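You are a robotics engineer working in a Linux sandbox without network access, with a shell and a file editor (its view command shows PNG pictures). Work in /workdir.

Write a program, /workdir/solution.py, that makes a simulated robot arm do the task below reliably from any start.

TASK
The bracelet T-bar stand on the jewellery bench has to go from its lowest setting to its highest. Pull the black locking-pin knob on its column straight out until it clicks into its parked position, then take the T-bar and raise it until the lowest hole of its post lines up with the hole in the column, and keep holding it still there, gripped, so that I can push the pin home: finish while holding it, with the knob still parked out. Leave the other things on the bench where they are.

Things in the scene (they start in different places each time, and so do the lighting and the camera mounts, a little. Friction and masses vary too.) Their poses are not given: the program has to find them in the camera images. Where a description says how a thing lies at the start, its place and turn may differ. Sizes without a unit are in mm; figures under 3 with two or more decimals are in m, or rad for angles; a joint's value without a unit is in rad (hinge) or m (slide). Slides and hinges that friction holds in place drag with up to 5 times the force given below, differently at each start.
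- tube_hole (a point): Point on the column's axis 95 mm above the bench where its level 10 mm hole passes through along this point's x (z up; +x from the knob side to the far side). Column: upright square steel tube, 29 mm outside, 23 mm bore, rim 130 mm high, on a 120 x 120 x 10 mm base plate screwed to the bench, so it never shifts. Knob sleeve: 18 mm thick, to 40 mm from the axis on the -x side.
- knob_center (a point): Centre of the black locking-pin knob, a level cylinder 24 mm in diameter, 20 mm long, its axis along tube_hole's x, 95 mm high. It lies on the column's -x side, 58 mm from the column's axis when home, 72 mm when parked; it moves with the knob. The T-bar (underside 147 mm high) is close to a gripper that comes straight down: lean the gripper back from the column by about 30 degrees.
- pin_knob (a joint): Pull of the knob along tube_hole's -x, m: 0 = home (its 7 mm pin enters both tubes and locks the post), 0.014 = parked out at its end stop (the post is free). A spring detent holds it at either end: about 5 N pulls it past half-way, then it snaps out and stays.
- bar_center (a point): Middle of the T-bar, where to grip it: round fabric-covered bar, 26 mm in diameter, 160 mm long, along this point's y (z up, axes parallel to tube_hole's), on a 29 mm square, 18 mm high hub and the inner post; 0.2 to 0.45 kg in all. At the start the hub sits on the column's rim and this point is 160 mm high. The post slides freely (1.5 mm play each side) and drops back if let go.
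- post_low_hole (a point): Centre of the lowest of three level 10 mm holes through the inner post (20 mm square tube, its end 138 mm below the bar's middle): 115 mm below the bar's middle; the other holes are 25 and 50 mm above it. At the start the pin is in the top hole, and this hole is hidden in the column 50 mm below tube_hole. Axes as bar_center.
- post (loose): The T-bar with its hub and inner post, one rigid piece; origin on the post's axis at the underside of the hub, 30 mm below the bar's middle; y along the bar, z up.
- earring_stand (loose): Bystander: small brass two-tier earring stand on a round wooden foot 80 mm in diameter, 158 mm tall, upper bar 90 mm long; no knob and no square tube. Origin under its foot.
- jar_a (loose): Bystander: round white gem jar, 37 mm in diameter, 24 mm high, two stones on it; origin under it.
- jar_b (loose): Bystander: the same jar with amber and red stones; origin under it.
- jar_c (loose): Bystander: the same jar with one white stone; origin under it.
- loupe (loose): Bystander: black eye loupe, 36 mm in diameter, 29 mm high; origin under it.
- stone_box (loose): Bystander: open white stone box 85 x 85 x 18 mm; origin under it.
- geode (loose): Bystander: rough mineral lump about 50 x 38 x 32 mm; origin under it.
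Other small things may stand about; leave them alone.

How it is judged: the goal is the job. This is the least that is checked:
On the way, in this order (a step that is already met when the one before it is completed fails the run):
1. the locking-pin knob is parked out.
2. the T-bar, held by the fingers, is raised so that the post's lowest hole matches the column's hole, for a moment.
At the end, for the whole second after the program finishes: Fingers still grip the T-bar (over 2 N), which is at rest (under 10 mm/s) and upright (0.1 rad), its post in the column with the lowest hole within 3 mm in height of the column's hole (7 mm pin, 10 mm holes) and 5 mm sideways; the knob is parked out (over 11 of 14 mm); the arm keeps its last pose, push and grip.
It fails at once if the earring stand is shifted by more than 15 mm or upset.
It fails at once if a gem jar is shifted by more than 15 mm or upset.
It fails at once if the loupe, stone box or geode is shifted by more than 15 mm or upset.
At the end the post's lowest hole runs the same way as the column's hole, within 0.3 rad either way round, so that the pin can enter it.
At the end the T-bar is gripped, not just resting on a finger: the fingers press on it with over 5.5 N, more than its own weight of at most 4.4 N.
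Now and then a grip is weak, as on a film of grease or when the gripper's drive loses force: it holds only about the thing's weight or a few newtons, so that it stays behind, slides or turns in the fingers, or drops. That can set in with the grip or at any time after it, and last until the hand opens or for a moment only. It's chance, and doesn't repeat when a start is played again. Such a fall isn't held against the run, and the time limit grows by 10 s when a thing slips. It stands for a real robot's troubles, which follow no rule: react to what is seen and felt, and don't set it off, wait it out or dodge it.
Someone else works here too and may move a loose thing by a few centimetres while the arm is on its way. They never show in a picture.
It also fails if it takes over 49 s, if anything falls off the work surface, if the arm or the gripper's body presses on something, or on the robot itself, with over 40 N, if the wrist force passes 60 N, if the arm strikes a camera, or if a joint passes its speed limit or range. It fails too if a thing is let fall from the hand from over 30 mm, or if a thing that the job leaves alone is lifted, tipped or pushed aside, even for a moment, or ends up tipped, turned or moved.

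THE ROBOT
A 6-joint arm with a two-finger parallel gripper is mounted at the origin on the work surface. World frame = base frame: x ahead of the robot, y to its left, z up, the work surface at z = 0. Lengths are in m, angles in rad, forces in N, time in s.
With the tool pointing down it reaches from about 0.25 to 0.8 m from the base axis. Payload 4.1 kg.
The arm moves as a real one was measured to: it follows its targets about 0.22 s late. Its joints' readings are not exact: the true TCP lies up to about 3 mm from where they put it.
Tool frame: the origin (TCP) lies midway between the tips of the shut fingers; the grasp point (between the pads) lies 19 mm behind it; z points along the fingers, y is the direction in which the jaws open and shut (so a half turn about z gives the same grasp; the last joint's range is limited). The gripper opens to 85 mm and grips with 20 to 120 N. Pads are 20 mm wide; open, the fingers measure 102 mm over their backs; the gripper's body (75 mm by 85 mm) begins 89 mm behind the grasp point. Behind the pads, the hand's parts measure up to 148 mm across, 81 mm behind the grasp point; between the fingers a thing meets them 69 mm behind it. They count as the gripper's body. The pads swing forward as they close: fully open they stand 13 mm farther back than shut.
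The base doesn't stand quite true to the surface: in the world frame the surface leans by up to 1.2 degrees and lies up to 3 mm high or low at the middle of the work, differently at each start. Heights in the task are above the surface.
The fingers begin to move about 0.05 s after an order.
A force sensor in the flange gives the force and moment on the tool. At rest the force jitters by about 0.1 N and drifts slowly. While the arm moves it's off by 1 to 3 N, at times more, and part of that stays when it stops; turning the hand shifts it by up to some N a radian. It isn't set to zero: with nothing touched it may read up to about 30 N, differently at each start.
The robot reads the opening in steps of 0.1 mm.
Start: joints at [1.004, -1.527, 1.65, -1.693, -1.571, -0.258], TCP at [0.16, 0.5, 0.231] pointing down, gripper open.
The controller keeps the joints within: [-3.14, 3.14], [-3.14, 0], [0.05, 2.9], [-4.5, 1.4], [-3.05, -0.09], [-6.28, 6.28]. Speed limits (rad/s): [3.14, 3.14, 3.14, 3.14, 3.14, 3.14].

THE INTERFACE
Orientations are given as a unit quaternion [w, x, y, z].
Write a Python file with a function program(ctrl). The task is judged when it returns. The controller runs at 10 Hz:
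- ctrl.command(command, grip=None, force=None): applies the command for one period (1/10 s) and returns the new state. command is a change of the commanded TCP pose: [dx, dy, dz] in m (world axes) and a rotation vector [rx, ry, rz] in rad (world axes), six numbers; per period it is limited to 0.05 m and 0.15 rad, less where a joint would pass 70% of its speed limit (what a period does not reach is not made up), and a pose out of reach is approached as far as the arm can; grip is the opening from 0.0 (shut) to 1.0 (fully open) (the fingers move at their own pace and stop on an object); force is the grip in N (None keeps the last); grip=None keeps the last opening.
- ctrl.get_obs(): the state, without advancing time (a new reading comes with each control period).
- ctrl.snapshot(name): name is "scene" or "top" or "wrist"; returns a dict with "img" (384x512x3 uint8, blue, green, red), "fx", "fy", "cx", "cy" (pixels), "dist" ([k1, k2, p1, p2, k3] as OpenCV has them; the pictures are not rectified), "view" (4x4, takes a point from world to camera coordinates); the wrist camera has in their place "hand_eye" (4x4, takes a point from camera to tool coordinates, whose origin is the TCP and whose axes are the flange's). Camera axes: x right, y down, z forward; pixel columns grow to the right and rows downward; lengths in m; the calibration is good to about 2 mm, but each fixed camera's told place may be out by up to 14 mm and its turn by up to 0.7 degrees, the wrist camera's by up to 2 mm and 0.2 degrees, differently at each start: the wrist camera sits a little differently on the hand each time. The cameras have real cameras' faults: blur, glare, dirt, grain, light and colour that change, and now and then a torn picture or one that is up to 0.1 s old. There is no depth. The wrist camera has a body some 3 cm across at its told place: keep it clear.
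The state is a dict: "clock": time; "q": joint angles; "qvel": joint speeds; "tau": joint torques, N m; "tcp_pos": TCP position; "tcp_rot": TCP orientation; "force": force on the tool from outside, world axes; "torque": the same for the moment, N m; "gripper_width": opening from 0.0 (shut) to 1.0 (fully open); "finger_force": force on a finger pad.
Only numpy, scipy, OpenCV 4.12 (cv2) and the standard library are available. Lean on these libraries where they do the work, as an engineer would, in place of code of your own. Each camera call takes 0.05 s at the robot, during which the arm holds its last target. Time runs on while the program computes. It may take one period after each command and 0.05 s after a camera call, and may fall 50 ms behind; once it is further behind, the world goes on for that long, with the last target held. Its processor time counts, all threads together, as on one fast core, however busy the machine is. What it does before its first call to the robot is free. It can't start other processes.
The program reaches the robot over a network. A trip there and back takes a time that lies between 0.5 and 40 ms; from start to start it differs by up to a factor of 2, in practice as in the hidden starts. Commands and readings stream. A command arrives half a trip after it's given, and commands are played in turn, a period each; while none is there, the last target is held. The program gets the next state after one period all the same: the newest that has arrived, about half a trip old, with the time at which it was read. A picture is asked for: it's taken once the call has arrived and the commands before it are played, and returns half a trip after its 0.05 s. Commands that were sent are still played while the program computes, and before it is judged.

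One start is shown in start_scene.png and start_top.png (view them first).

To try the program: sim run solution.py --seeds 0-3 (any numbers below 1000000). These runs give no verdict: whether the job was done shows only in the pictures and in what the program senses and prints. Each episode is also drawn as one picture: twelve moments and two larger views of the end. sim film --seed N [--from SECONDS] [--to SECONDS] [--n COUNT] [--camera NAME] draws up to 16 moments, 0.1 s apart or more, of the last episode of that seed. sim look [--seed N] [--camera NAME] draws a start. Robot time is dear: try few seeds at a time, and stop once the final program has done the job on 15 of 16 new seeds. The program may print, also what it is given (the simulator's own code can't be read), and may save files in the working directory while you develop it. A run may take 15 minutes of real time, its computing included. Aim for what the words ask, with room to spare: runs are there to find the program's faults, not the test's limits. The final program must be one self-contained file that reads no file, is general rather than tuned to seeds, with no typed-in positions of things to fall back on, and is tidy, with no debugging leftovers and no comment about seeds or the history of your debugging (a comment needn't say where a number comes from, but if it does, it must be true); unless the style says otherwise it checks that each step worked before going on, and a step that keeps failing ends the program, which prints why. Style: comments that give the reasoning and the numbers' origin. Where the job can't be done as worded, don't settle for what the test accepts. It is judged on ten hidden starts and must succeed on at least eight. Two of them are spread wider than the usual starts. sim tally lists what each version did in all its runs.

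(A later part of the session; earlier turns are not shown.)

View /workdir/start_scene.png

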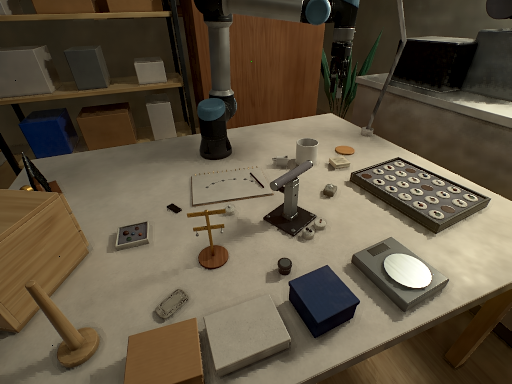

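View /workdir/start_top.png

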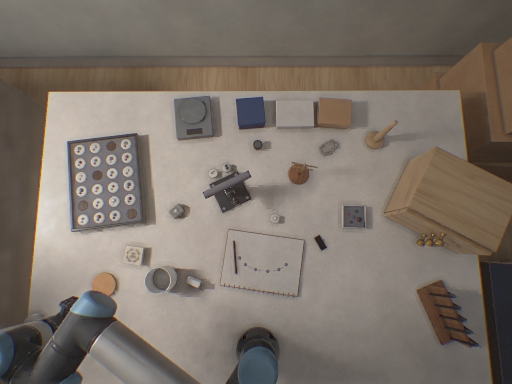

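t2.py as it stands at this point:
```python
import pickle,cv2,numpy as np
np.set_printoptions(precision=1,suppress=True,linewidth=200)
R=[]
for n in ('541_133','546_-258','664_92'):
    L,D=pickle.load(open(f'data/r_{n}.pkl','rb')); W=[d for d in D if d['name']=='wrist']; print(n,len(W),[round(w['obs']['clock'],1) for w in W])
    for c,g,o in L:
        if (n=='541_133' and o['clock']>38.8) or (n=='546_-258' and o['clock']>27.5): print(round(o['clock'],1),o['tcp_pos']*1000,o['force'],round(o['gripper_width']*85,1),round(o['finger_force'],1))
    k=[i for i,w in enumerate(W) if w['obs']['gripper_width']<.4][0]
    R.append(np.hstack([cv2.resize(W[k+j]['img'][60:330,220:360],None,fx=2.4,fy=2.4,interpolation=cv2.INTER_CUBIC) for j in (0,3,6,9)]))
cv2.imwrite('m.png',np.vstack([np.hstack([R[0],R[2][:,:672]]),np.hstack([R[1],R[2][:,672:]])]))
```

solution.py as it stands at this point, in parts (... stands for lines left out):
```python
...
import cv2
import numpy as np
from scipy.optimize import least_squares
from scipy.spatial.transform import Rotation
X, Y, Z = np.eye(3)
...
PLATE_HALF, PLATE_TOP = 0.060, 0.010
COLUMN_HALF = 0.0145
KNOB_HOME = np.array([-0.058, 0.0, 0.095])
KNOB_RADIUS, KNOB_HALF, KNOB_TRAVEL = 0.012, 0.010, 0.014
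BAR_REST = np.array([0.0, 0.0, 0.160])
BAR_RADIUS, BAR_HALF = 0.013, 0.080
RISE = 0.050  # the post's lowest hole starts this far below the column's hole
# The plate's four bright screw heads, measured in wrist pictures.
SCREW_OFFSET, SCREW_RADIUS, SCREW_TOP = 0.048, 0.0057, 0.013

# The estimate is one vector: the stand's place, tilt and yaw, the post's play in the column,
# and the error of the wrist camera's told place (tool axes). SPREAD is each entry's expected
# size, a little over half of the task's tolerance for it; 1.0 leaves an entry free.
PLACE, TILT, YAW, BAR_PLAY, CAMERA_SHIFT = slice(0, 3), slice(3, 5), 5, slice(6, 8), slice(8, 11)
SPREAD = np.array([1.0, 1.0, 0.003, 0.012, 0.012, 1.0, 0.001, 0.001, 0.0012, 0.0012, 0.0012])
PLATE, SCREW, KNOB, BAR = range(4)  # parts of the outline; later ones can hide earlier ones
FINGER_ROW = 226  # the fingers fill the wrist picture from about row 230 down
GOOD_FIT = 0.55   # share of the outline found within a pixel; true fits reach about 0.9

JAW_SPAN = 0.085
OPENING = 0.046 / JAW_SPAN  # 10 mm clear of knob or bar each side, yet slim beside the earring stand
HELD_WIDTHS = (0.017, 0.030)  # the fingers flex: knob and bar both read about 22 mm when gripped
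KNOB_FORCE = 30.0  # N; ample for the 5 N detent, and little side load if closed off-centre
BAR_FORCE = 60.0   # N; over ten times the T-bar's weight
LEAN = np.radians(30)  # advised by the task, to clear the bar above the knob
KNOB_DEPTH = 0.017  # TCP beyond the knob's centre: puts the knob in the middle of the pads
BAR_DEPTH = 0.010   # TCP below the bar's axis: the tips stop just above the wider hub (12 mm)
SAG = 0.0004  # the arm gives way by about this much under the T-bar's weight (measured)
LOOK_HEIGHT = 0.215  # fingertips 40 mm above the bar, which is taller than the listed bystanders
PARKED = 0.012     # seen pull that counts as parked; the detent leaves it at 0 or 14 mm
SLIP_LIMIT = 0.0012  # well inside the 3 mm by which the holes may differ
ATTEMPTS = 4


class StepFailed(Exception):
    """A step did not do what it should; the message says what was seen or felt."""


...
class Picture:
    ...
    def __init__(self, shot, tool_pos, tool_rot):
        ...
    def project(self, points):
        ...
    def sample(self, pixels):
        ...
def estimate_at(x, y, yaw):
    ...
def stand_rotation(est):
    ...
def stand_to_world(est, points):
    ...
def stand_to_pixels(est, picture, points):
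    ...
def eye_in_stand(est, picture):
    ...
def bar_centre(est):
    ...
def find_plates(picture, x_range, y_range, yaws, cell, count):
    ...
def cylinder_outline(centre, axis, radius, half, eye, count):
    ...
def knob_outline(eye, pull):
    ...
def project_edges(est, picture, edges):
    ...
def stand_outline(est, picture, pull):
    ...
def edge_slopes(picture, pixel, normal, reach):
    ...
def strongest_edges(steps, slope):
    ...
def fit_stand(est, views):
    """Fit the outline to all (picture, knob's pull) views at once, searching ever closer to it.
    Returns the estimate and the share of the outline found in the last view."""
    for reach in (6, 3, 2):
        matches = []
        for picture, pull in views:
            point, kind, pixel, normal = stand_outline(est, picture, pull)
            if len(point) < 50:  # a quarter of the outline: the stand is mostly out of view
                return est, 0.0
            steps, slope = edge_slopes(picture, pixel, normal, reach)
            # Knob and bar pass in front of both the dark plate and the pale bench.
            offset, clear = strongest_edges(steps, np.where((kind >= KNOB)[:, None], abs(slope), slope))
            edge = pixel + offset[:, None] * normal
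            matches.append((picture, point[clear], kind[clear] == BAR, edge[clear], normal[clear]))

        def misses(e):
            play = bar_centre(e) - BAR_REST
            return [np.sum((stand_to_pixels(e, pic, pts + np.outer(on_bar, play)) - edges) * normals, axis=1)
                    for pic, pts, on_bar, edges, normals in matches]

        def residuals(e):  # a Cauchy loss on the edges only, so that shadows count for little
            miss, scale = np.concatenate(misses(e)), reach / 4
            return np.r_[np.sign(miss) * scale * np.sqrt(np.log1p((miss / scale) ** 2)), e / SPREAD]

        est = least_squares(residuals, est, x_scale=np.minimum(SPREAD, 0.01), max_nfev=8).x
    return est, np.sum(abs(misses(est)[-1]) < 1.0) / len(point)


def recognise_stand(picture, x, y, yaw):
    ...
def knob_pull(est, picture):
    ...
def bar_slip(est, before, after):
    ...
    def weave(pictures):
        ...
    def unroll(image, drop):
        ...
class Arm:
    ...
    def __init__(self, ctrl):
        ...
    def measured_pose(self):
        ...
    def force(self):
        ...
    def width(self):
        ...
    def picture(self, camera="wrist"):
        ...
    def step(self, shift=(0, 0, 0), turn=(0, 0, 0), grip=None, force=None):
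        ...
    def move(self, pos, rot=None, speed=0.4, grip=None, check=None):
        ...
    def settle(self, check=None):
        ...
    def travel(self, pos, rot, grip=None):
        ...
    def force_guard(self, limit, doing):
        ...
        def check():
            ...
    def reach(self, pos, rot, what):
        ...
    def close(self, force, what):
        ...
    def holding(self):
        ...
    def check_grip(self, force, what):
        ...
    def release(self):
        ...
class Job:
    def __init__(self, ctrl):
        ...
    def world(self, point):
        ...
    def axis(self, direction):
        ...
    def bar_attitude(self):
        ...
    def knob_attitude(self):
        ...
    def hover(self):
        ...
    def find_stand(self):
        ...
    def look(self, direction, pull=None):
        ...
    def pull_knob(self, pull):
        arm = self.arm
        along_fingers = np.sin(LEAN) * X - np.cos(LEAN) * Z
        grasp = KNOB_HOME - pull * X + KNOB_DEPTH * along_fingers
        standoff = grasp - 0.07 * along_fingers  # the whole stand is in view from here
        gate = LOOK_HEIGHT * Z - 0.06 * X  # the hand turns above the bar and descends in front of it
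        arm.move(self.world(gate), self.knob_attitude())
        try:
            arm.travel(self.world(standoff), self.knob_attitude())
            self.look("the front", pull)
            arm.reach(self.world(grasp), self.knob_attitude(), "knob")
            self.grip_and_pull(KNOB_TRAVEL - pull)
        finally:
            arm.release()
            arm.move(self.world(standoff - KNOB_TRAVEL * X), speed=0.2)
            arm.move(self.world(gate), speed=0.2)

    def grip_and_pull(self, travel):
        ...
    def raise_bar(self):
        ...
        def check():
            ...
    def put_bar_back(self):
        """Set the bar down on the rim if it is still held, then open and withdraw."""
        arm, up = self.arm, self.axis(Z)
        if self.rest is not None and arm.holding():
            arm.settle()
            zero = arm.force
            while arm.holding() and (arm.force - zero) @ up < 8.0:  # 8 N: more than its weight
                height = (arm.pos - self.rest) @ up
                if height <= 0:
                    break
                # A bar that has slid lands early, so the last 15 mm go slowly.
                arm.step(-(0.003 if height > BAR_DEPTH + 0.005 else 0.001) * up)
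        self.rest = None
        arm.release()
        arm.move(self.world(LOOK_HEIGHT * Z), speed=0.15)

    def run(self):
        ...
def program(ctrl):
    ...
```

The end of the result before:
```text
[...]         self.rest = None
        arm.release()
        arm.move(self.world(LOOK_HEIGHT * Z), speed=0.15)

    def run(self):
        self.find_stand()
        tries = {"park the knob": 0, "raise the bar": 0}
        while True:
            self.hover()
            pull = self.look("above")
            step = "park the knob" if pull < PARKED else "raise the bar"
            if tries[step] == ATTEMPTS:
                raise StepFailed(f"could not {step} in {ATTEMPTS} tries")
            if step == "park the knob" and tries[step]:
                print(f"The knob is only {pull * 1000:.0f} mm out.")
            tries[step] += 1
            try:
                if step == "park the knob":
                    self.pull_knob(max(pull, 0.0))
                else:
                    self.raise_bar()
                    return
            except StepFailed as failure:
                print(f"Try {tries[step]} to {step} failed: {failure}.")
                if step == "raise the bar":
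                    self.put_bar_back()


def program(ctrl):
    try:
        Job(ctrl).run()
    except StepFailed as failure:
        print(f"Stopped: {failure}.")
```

```bash
cd /workdir; cat > t6.py <<'E'
import pickle,cv2,numpy as np
from solution import *
from scipy.optimize import minimize
np.set_printoptions(precision=1,suppress=True,linewidth=200)
def pic(d):
    o=d['obs']; return Picture(d,o['tcp_pos'],Rotation.from_quat(o['tcp_rot'],scalar_first=True))
for n in ('661_-86','553_-291','489_269','519_265','560_203'):
    L,D=pickle.load(open(f'data/r_{n}.pkl','rb')); W=[d for d in D if d['name']=='wrist']; S=[d for d in D if d['name']=='scene']
    o=W[3]['obs']; R=Rotation.from_quat(o['tcp_rot'],scalar_first=True).as_matrix()
    est,q=fit_stand(estimate_at(*o['tcp_pos'][:2],np.arctan2(R[1,0],R[0,0])-np.pi/2),[(pic(W[3]),0.014)])
    a,b=pic(S[0]),pic(S[-1]); eye=eye_in_stand(est,a)
    def edges(h,dx=0):
        l,r,_,_=cylinder_outline(BAR_REST+h*Z,Y,BAR_RADIUS,BAR_HALF*1.15,eye,60)
        return [project_edges(est,a,[e for e in s if abs(e[0][1])>0.022]) for s in (l,r)]
    def score(p,E,sh): return [np.mean(np.tanh(4*edge_slopes(p,px+sh,nn,0)[1])) for _,px,nn in E]
    E=edges(0); sh=np.array(max(((0,v) for v in np.arange(-9,9,.05)),key=lambda s:sum(score(a,E,s))))
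    hs=np.arange(.044,.056,.0002)
    h=max(hs,key=lambda h:sum(score(b,edges(h),sh)))
    # scale of the scene camera: bar to plate distance, known to be 150 mm
    pl=[(PLATE_HALF*(-X+t*Y)+PLATE_TOP*Z,Y,-X) for t in np.linspace(-.9,.9,40) if abs(t)>.4]+[(PLATE_HALF*(X+t*Y),Y,X) for t in np.linspace(-.9,.9,30)]
    P=[project_edges(est,a,pl)]; sp=max(np.arange(-9,9,.05),key=lambda v:sum(score(a,P,(0,v))))
    span=np.diff(stand_to_pixels(est,a,np.array([[0,0,.16],[0,0,.005]]))[:,1])[0]
    print(n,'rise %.1f'%(h*1000),'scale-corrected %.1f'%(h*1000/(1+(sp-sh[1])/span)),sh,round(sp,1))
E
python3 t6.py
```

```text
661_-86 rise 48.6 scale-corrected 48.3 [ 0.  -1.5] -1.2
553_-291 rise 48.2 scale-corrected 49.3 [0.  5.1] 4.0
489_269 rise 49.8 scale-corrected 50.4 [ 0.  -0.1] -0.6
519_265 rise 50.2 scale-corrected 50.7 [ 0.  -0.5] -0.9
560_203 rise 48.0 scale-corrected 48.7 [ 0.  -0.7] -1.3
```

```bash
cd /workdir; python3 - <<'E'
s=open('solution.py').read()
def rep(a,b):
    global s
    assert s.count(a)==1,a
    s=s.replace(a,b)
rep("SLIP_LIMIT = 0.0012  # well inside the 3 mm by which the holes may differ","SLIP_LIMIT = 0.0007  # a firm grip does not slide at all; this allows one 0.5 mm step of the gauge")
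rep("size, a little over half of the task's tolerance for it; 1.0 leaves an entry free.","size, about half of the task's tolerances that bear on it; 1.0 leaves an entry free.")
rep("# a quarter of the outline: the stand","# under a third of the outline: the stand")
rep("# the whole stand is in view from here","# plate, knob and bar are in view from here")
rep("# ample" if "# ample" in s else "ATTEMPTS = 4","ATTEMPTS = 4  # per step; a retry takes 5 to 12 s, so more would not fit the time limit")
open('solution.py','w').write(s)
E
sim run solution.py --seeds 100-103
```

```text
seed 100: ran (38.69 s, 0.86 s of it while the program computed)
  peaks (forces smoothed over 0.04 s; joint_speed as a share of its limit): {'wrist_N': 17.07, 'joint_speed': 0.44}
  printed:
    Try 1 to raise the bar failed: the grip on the bar is weak (18 N).
    Try 2 to raise the bar failed: the bar slid 4.5 mm in the fingers.
    Holding the T-bar 50.0 mm up with 61 N; the knob is parked and the pin can be pushed home.
seed 101: ran (23.95 s, 0.61 s of it while the program computed)
  peaks (forces smoothed over 0.04 s; joint_speed as a share of its limit): {'wrist_N': 19.76, 'joint_speed': 0.37}
  printed:
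    Holding the T-bar 49.9 mm up with 61 N; the knob is parked and the pin can be pushed home.
seed 102: ran (23.35 s, 0.62 s of it while the program computed)
  peaks (forces smoothed over 0.04 s; joint_speed as a share of its limit): {'wrist_N': 15.06, 'joint_speed': 0.42}
  printed:
    Holding the T-bar 50.1 mm up with 91 N; the knob is parked and the pin can be pushed home.
seed 103: ran (24.67 s, 0.63 s of it while the program computed)
  peaks (forces smoothed over 0.04 s; joint_speed as a share of its limit): {'wrist_N': 17.66, 'joint_speed': 0.37}
  printed:
    Holding the T-bar 50.0 mm up with 77 N; the knob is parked and the pin can be pushed home.
seed 100 drawn, picture: /workdir/pics/film_17_100.png
seed 101 drawn, picture: /workdir/pics/film_17_101.png
seed 102 drawn, picture: /workdir/pics/film_17_102.png
seed 103 drawn, picture: /workdir/pics/film_17_103.png
4 run
```

View /workdir/pics/film_17_102.png

```bash
cd /workdir; cat solution.py rec.py > dev.py; sim run dev.py --seeds 102 | tee o.txt; n=$(grep rec o.txt | awk '{print $2}'); python3 -c "
import pickle,numpy as np,cv2
np.set_printoptions(precision=1,suppress=True,linewidth=200)
L,D=pickle.load(open('data/r_$n.pkl','rb'))
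for c,g,o in L[-45:]: print(round(o['clock'],1),o['tcp_pos']*1000,o['force'],round(o['gripper_width']*85,1),round(o['finger_force'],1))
W=[d['img'] for d in D if d['name']=='wrist']
cv2.imwrite('m.png',np.hstack([cv2.resize(w[60:330,200:380],None,fx=3,fy=3,interpolation=cv2.INTER_CUBIC) for w in (W[-4],W[-1])]))"
```

View /workdir/m.png

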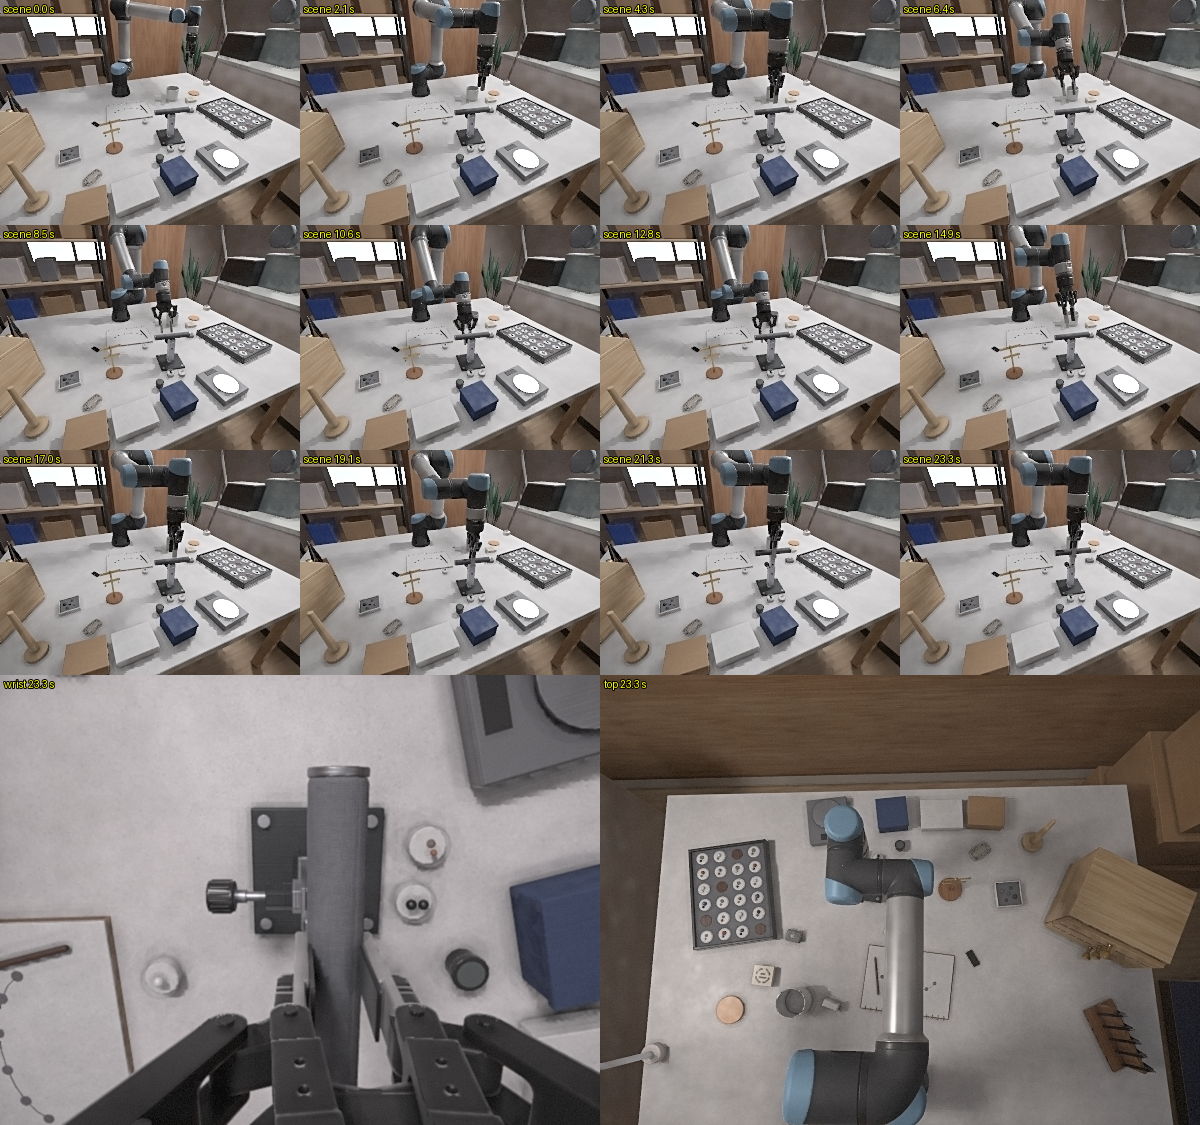

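```text
seed 102: ran (23.64 s, 0.56 s of it while the program computed)
  peaks (forces smoothed over 0.04 s; joint_speed as a share of its limit): {'wrist_N': 15.45, 'joint_speed': 0.42}
  printed:
    Holding the T-bar 50.1 mm up with 91 N; the knob is parked and the pin can be pushed home.
    rec 629_110
    fits [0.95, 0.67, 0.65, 0.9, 0.93, 0.89] pulls [0, 0, 14, 14, 14] ncc 0.78
seed 102 drawn, picture: /workdir/pics/film_18_102.png
1 run
17.2 [629.6 111.1 190.8] [ 14.2 -10.6  -1.9] 46.0 0.0
17.4 [629.6 111.2 182.9] [ 14.4 -11.1  -1.4] 46.0 0.0
17.4 [629.5 111.3 174.9] [ 14.2 -10.3  -1.8] 46.0 0.0
17.6 [629.4 111.3 167.2] [ 13.7 -10.3  -1.7] 46.0 0.0
17.6 [629.4 111.4 160.4] [ 14.2 -10.3  -1.7] 46.0 0.0
17.8 [629.3 111.4 154.9] [ 14.2 -10.8  -2.1] 46.0 0.0
17.9 [629.3 111.5 151.2] [ 13.9 -10.8  -1.7] 46.0 0.0
17.9 [629.2 111.5 149. ] [ 13.9 -10.8  -1.6] 46.0 0.0
18.1 [629.2 111.5 148.1] [ 13.6 -11.2  -1.5] 46.0 0.0
18.1 [629.2 111.5 147.7] [ 13.9 -11.   -1.2] 46.0 0.0
18.2 [629.2 111.5 147.6] [ 13.9 -11.   -1.5] 46.0 0.0
18.4 [629.2 111.5 147.5] [ 13.7 -11.   -1.4] 46.0 0.0
18.4 [629.2 111.5 147.5] [ 13.9 -11.1  -1.4] 44.6 0.0
18.6 [629.2 111.5 147.5] [ 13.8 -11.   -1.4] 30.2 0.2
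18.6 [629.7 111.5 148.3] [ 13.8 -10.9   4.9] 21.4 93.0
18.8 [629.7 111.5 148.3] [ 13.8 -10.8   5.1] 21.4 93.0
18.9 [629.7 111.5 148.3] [ 13.8 -10.7   5.3] 21.4 93.0
18.9 [629.7 111.5 148.3] [ 13.8 -11.    5.2] 21.4 93.0
19.3 [629.7 111.5 148.3] [ 13.8 -10.9   5.3] 21.4 93.0
19.4 [629.7 111.5 148.3] [ 14.3 -10.9   3.9] 21.4 92.8
19.5 [629.6 111.5 148.3] [ 14.7 -10.7   0.9] 21.4 92.2
19.6 [629.4 111.5 148.5] [ 14.2 -10.6  -3.4] 21.4 91.3
19.7 [629.3 111.5 148.8] [ 14.  -10.7  -4.7] 21.4 91.0
19.8 [629.4 111.5 149.6] [ 13.8 -10.8  -5.1] 21.4 91.0
19.9 [629.4 111.4 150.3] [ 14.1 -10.8  -5.1] 21.4 91.0
20.0 [629.5 111.4 150.8] [ 14.3 -10.7  -5. ] 21.4 91.0
20.1 [629.5 111.4 151.5] [ 14.3 -10.8  -5.1] 21.4 91.0
20.2 [629.5 111.4 152.9] [ 14.1 -10.8  -5.5] 21.4 91.0
20.3 [629.5 111.4 155. ] [ 14.1 -10.7  -5.6] 21.4 91.0
20.4 [629.5 111.4 158. ] [ 14.  -10.7  -5.2] 21.4 91.0
20.5 [629.5 111.3 161.6] [ 13.9 -11.1  -5.6] 21.4 91.0
20.6 [629.5 111.2 165.8] [ 14.1 -10.7  -5.2] 21.4 91.0
20.7 [629.6 111.2 170.4] [ 14.3 -10.6  -5.4] 21.4 91.0
20.8 [629.6 111.1 175.2] [ 13.7 -11.2  -5.5] 21.4 91.0
20.9 [629.6 111.1 179.9] [ 13.8 -10.7  -5.5] 21.4 91.0
21.0 [629.6 111.  184.5] [ 14.  -11.   -5.5] 21.4 91.1
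21.1 [629.6 111.  188.5] [ 14.4 -10.2  -5.3] 21.4 91.1
21.2 [629.6 110.9 192. ] [ 14.3 -10.8  -5.2] 21.4 91.1
21.3 [629.6 110.9 194.7] [ 14.2 -10.6  -5.4] 21.4 91.1
21.4 [629.6 110.9 196.6] [ 14.1 -10.6  -5.7] 21.4 91.1
21.5 [629.6 110.9 197.6] [ 14.  -10.6  -5.6] 21.4 91.1
21.6 [629.6 110.9 198. ] [ 14.2 -10.6  -5.4] 21.4 91.0
21.7 [629.6 110.9 198.2] [ 14.3 -10.6  -5.5] 21.4 91.0
21.8 [629.5 110.9 198.3] [ 14.3 -10.4  -5.4] 21.4 91.0
22.2 [629.6 110.9 198.3] [ 14.2 -10.5  -5.5] 21.4 91.0
```

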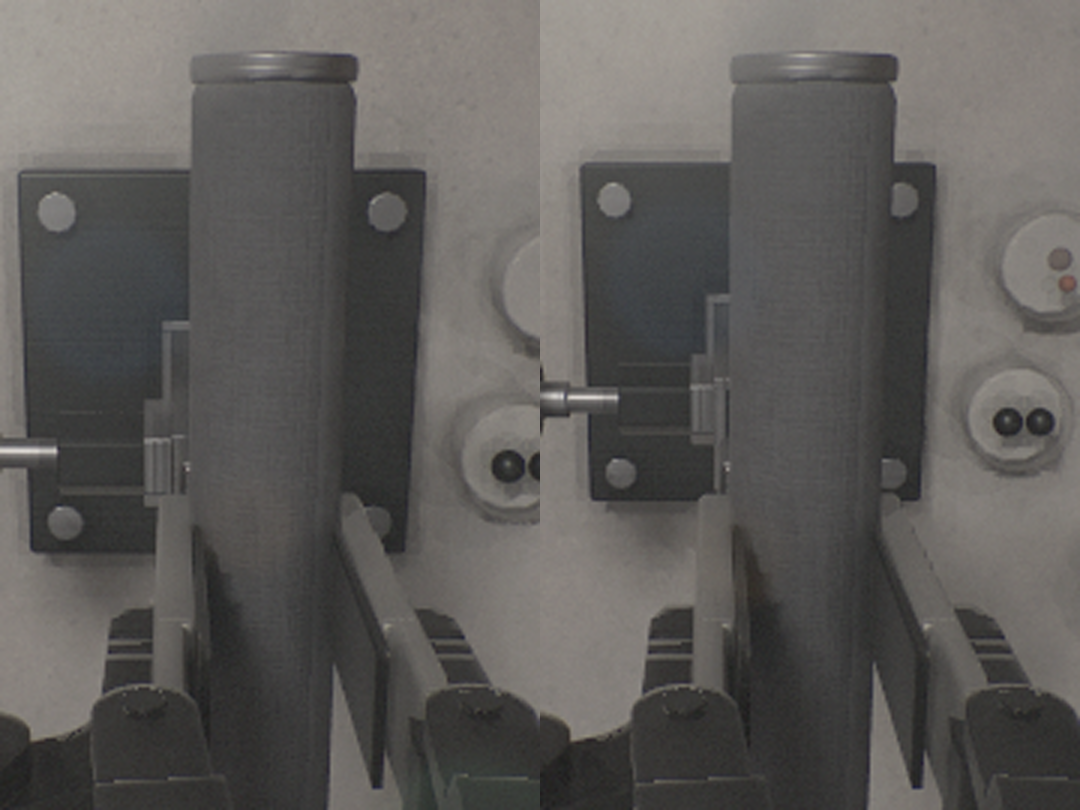

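```bash
cd /workdir; sed -i 's/^BAR_DEPTH = .*/BAR_DEPTH = 0.0085  # TCP below the bar'"'"'s axis; the wider hub begins 12 mm below it/; s/if height > BAR_DEPTH + 0.005 else/if height > 0.015 else/' solution.py; grep -n BAR_DEPTH solution.py; sim run solution.py --seeds 200-203 | grep -v drawn; sim run solution.py --seeds 204-207 | grep -v drawn
```

```text
44:BAR_DEPTH = 0.0085  # TCP below the bar's axis; the wider hub begins 12 mm below it
279:                       .reshape(angle.shape + (2,)).astype(np.float32) for drop in (0.0, BAR_DEPTH))
289:        patch = cv2.remap(image, pixels + (lowered - pixels) * np.float32(drop / BAR_DEPTH), None, cv2.INTER_CUBIC)
492:        arm.reach(self.world(bar_centre(self.est) - BAR_DEPTH * Z), self.bar_attitude(), "bar")
seed 200: ran (22.83 s, 0.59 s of it while the program computed)
  peaks (forces smoothed over 0.04 s; joint_speed as a share of its limit): {'wrist_N': 19.34, 'joint_speed': 0.46}
  printed:
    Holding the T-bar 50.0 mm up with 61 N; the knob is parked and the pin can be pushed home.
seed 201: ran (22.98 s, 0.6 s of it while the program computed)
  peaks (forces smoothed over 0.04 s; joint_speed as a share of its limit): {'wrist_N': 14.25, 'joint_speed': 0.39}
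  printed:
    Holding the T-bar 50.0 mm up with 61 N; the knob is parked and the pin can be pushed home.
seed 202: ran (22.96 s, 0.6 s of it while the program computed)
  peaks (forces smoothed over 0.04 s; joint_speed as a share of its limit): {'wrist_N': 25.38, 'joint_speed': 0.39}
  printed:
    Holding the T-bar 50.1 mm up with 66 N; the knob is parked and the pin can be pushed home.
seed 203: ran (22.81 s, 0.57 s of it while the program computed)
  peaks (forces smoothed over 0.04 s; joint_speed as a share of its limit): {'wrist_N': 17.68, 'joint_speed': 0.45}
  printed:
    Holding the T-bar 50.0 mm up with 61 N; the knob is parked and the pin can be pushed home.
4 run
seed 204: ran (23.51 s, 0.63 s of it while the program computed)
  peaks (forces smoothed over 0.04 s; joint_speed as a share of its limit): {'wrist_N': 14.95, 'joint_speed': 0.42}
  printed:
    Holding the T-bar 50.0 mm up with 61 N; the knob is parked and the pin can be pushed home.
seed 205: ran (23.63 s, 0.61 s of it while the program computed)
  peaks (forces smoothed over 0.04 s; joint_speed as a share of its limit): {'wrist_N': 15.55, 'joint_speed': 0.41}
  printed:
    Holding the T-bar 50.0 mm up with 60 N; the knob is parked and the pin can be pushed home.
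seed 206: ran (23.22 s, 0.58 s of it while the program computed)
  peaks (forces smoothed over 0.04 s; joint_speed as a share of its limit): {'wrist_N': 15.42, 'joint_speed': 0.43}
  printed:
    Holding the T-bar 50.1 mm up with 61 N; the knob is parked and the pin can be pushed home.
seed 207: ran (23.32 s, 0.61 s of it while the program computed)
  peaks (forces smoothed over 0.04 s; joint_speed as a share of its limit): {'wrist_N': 16.4, 'joint_speed': 0.38}
  printed:
    Holding the T-bar 50.0 mm up with 61 N; the knob is parked and the pin can be pushed home.
4 run
```

```bash
cd /workdir; sim run solution.py --seeds 208-211 | grep -v drawn; sim run solution.py --seeds 212-215 | grep -v drawn; sim tally; python3 -c "
import cv2,glob,numpy as np
F=[glob.glob(f'pics/film_*_{s}.png')[0] for s in range(200,216)]
I=[cv2.imread(f) for f in F]
w=[i[745:985,170:470] for i in I]
cv2.imwrite('m.png',np.vstack([np.hstack(w[k:k+4]) for k in range(0,16,4)]))
p=[cv2.resize(np.hstack([i[60:210,30:270],i[510:660,930:1170]]),None,fx=1.35,fy=1.35,interpolation=cv2.INTER_CUBIC) for i in I]; p+=[p[0]*0]*2
cv2.imwrite('m2.png',np.vstack([np.hstack(p[k:k+3]) for k in range(0,18,3)]))"
```

View /workdir/m.png

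View /workdir/m2.png

```text
seed 208: ran (23.16 s, 0.55 s of it while the program computed)
  peaks (forces smoothed over 0.04 s; joint_speed as a share of its limit): {'wrist_N': 23.35, 'joint_speed': 0.4}
  printed:
    Holding the T-bar 49.9 mm up with 61 N; the knob is parked and the pin can be pushed home.
seed 209: ran (23.84 s, 0.57 s of it while the program computed)
  peaks (forces smoothed over 0.04 s; joint_speed as a share of its limit): {'wrist_N': 20.4, 'joint_speed': 0.42}
  printed:
    Holding the T-bar 50.0 mm up with 61 N; the knob is parked and the pin can be pushed home.
seed 210: ran (31.16 s, 0.65 s of it while the program computed)
  peaks (forces smoothed over 0.04 s; joint_speed as a share of its limit): {'wrist_N': 22.74, 'joint_speed': 0.38}
  printed:
    Try 1 to raise the bar failed: the grip on the bar is weak (25 N).
    Holding the T-bar 50.1 mm up with 61 N; the knob is parked and the pin can be pushed home.
seed 211: ran (23.39 s, 0.55 s of it while the program computed)
  peaks (forces smoothed over 0.04 s; joint_speed as a share of its limit): {'wrist_N': 16.38, 'joint_speed': 0.39}
  printed:
    Holding the T-bar 50.0 mm up with 61 N; the knob is parked and the pin can be pushed home.
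4 run
seed 212: ran (23.88 s, 0.61 s of it while the program computed)
  peaks (forces smoothed over 0.04 s; joint_speed as a share of its limit): {'wrist_N': 33.36, 'joint_speed': 0.47}
  printed:
    Holding the T-bar 50.1 mm up with 61 N; the knob is parked and the pin can be pushed home.
seed 213: ran (24.15 s, 0.64 s of it while the program computed)
  peaks (forces smoothed over 0.04 s; joint_speed as a share of its limit): {'wrist_N': 15.48, 'joint_speed': 0.37}
  printed:
    Holding the T-bar 50.0 mm up with 61 N; the knob is parked and the pin can be pushed home.
seed 214: ran (23.25 s, 0.63 s of it while the program computed)
  peaks (forces smoothed over 0.04 s; joint_speed as a share of its limit): {'wrist_N': 23.94, 'joint_speed': 0.39}
  printed:
    Holding the T-bar 50.2 mm up with 61 N; the knob is parked and the pin can be pushed home.
seed 215: ran (23.23 s, 0.52 s of it while the program computed)
  peaks (forces smoothed over 0.04 s; joint_speed as a share of its limit): {'wrist_N': 21.62, 'joint_speed': 0.36}
  printed:
    Holding the T-bar 50.1 mm up with 61 N; the knob is parked and the pin can be pushed home.
4 run
version 1, probe.py: 1 runs, on seeds 0; peak wrist force 0 N, highest fall 0 mm, largest shift of a thing to be left alone 0 mm
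version 2, probe.py: 2 runs, on seeds 0-1; peak wrist force 1 N, highest fall 0 mm, largest shift of a thing to be left alone 0 mm
version 3, dev.py: 1 runs, on seeds 2; peak wrist force 32 N, highest fall 0 mm, largest shift of a thing to be left alone 0 mm
version 4, dev.py: 3 runs, on seeds 0-1,6; peak wrist force 16 N, highest fall 0 mm, largest shift of a thing to be left alone 0 mm
version 5, dev.py: 2 runs, on seeds 8,25; peak wrist force 25 N, highest fall 23 mm, largest shift of a thing to be left alone 0 mm
version 6, dev.py: 4 runs, on seeds 14,16,23,28; peak wrist force 19 N, highest fall 0 mm, largest shift of a thing to be left alone 0 mm
version 7, solution.py: 4 runs, on seeds 100-103; peak wrist force 20 N, highest fall 0 mm, largest shift of a thing to be left alone 0 mm
version 8, dev.py: 1 runs, on seeds 102; peak wrist force 15 N, highest fall 0 mm, largest shift of a thing to be left alone 0 mm
version 9, solution.py as it stands: 16 runs, on seeds 200-215; peak wrist force 33 N, highest fall 15 mm, largest shift of a thing to be left alone 0 mm
```

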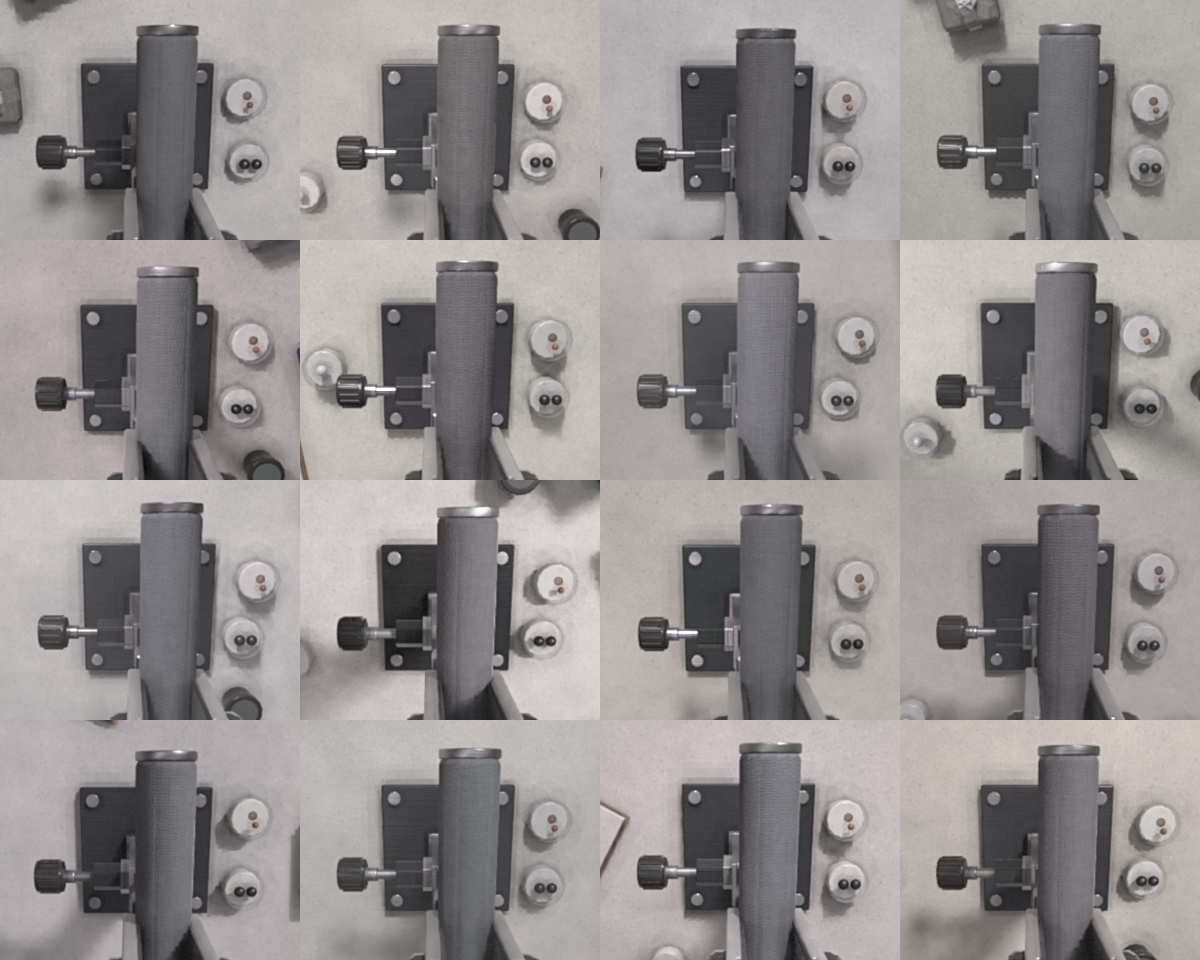

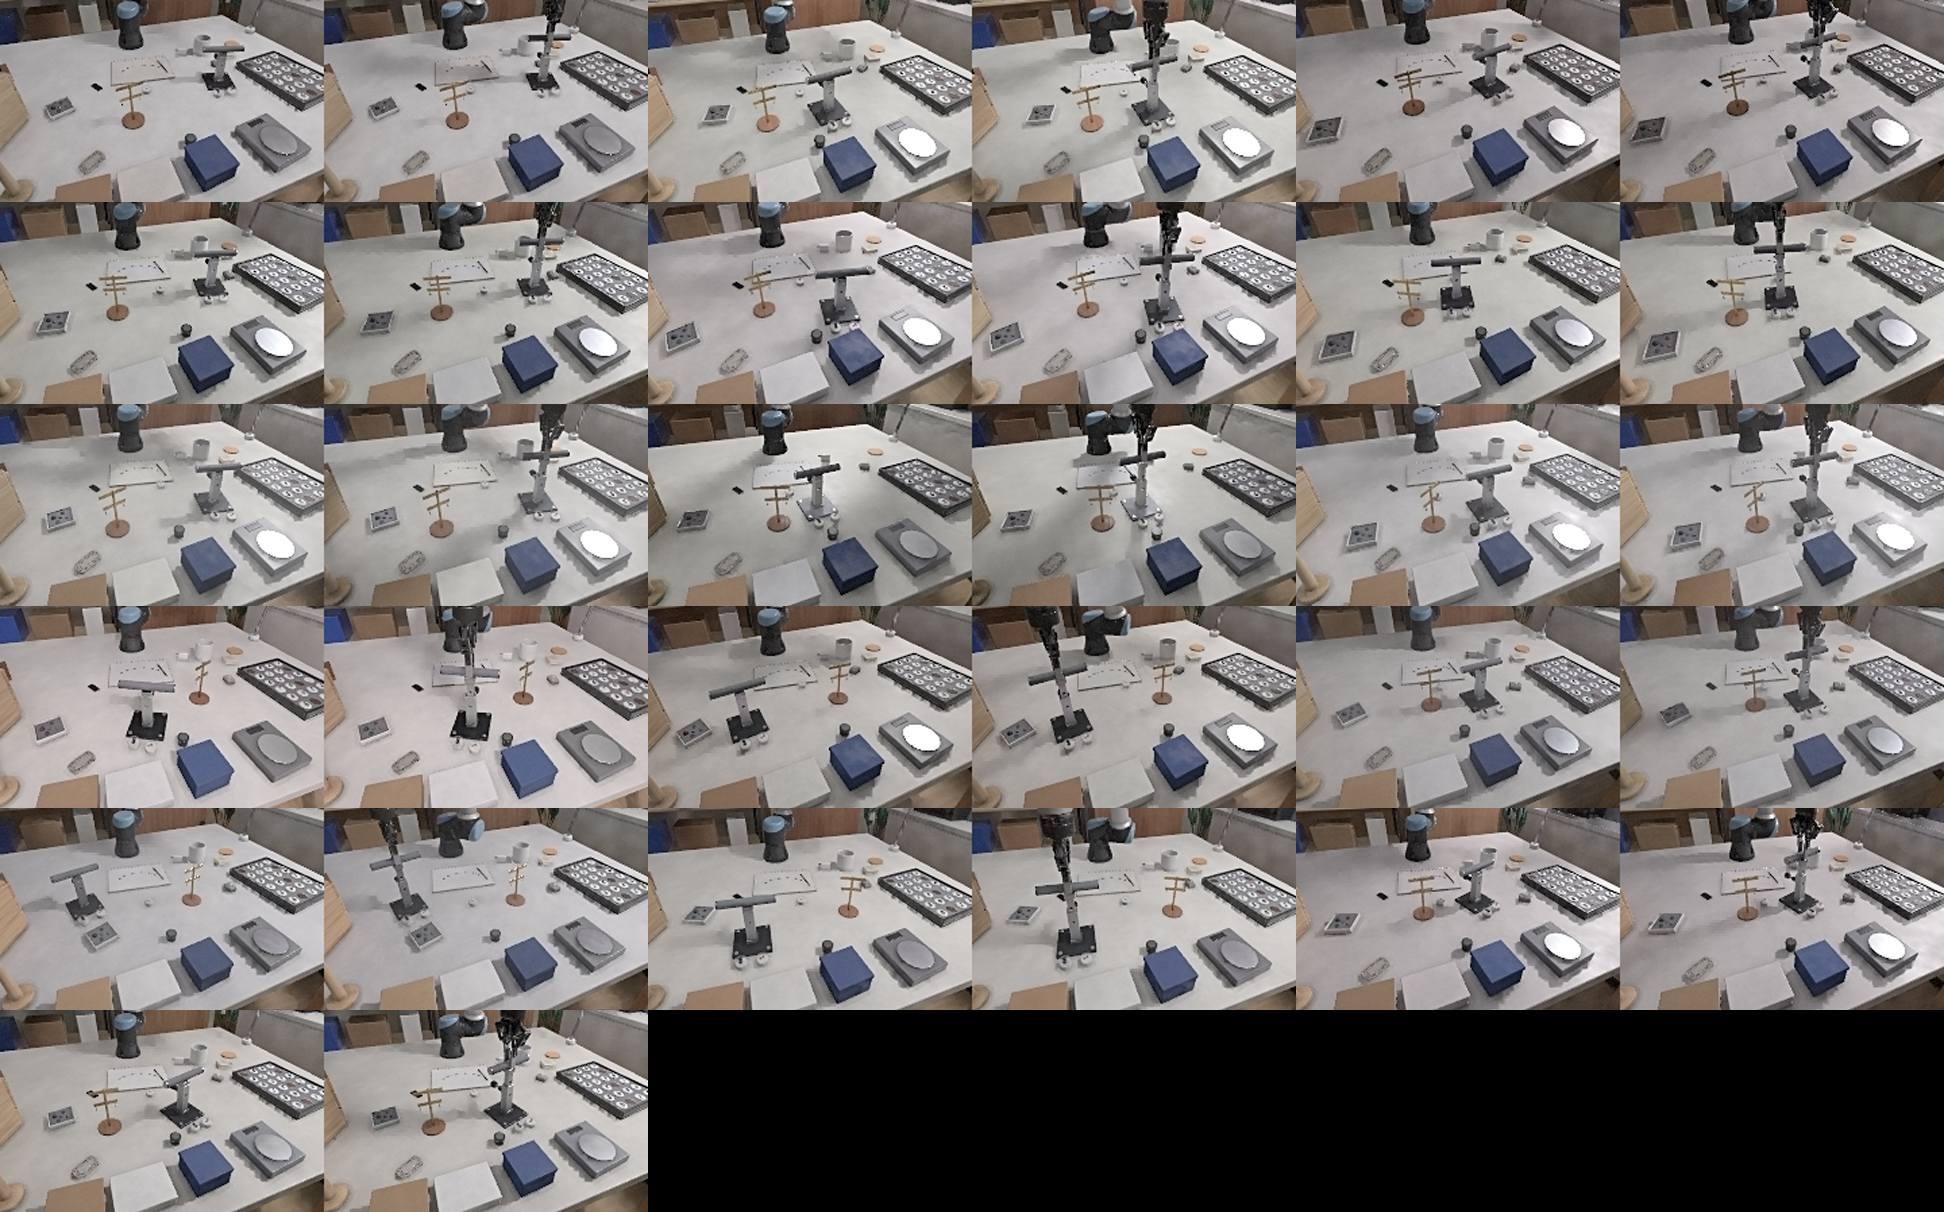

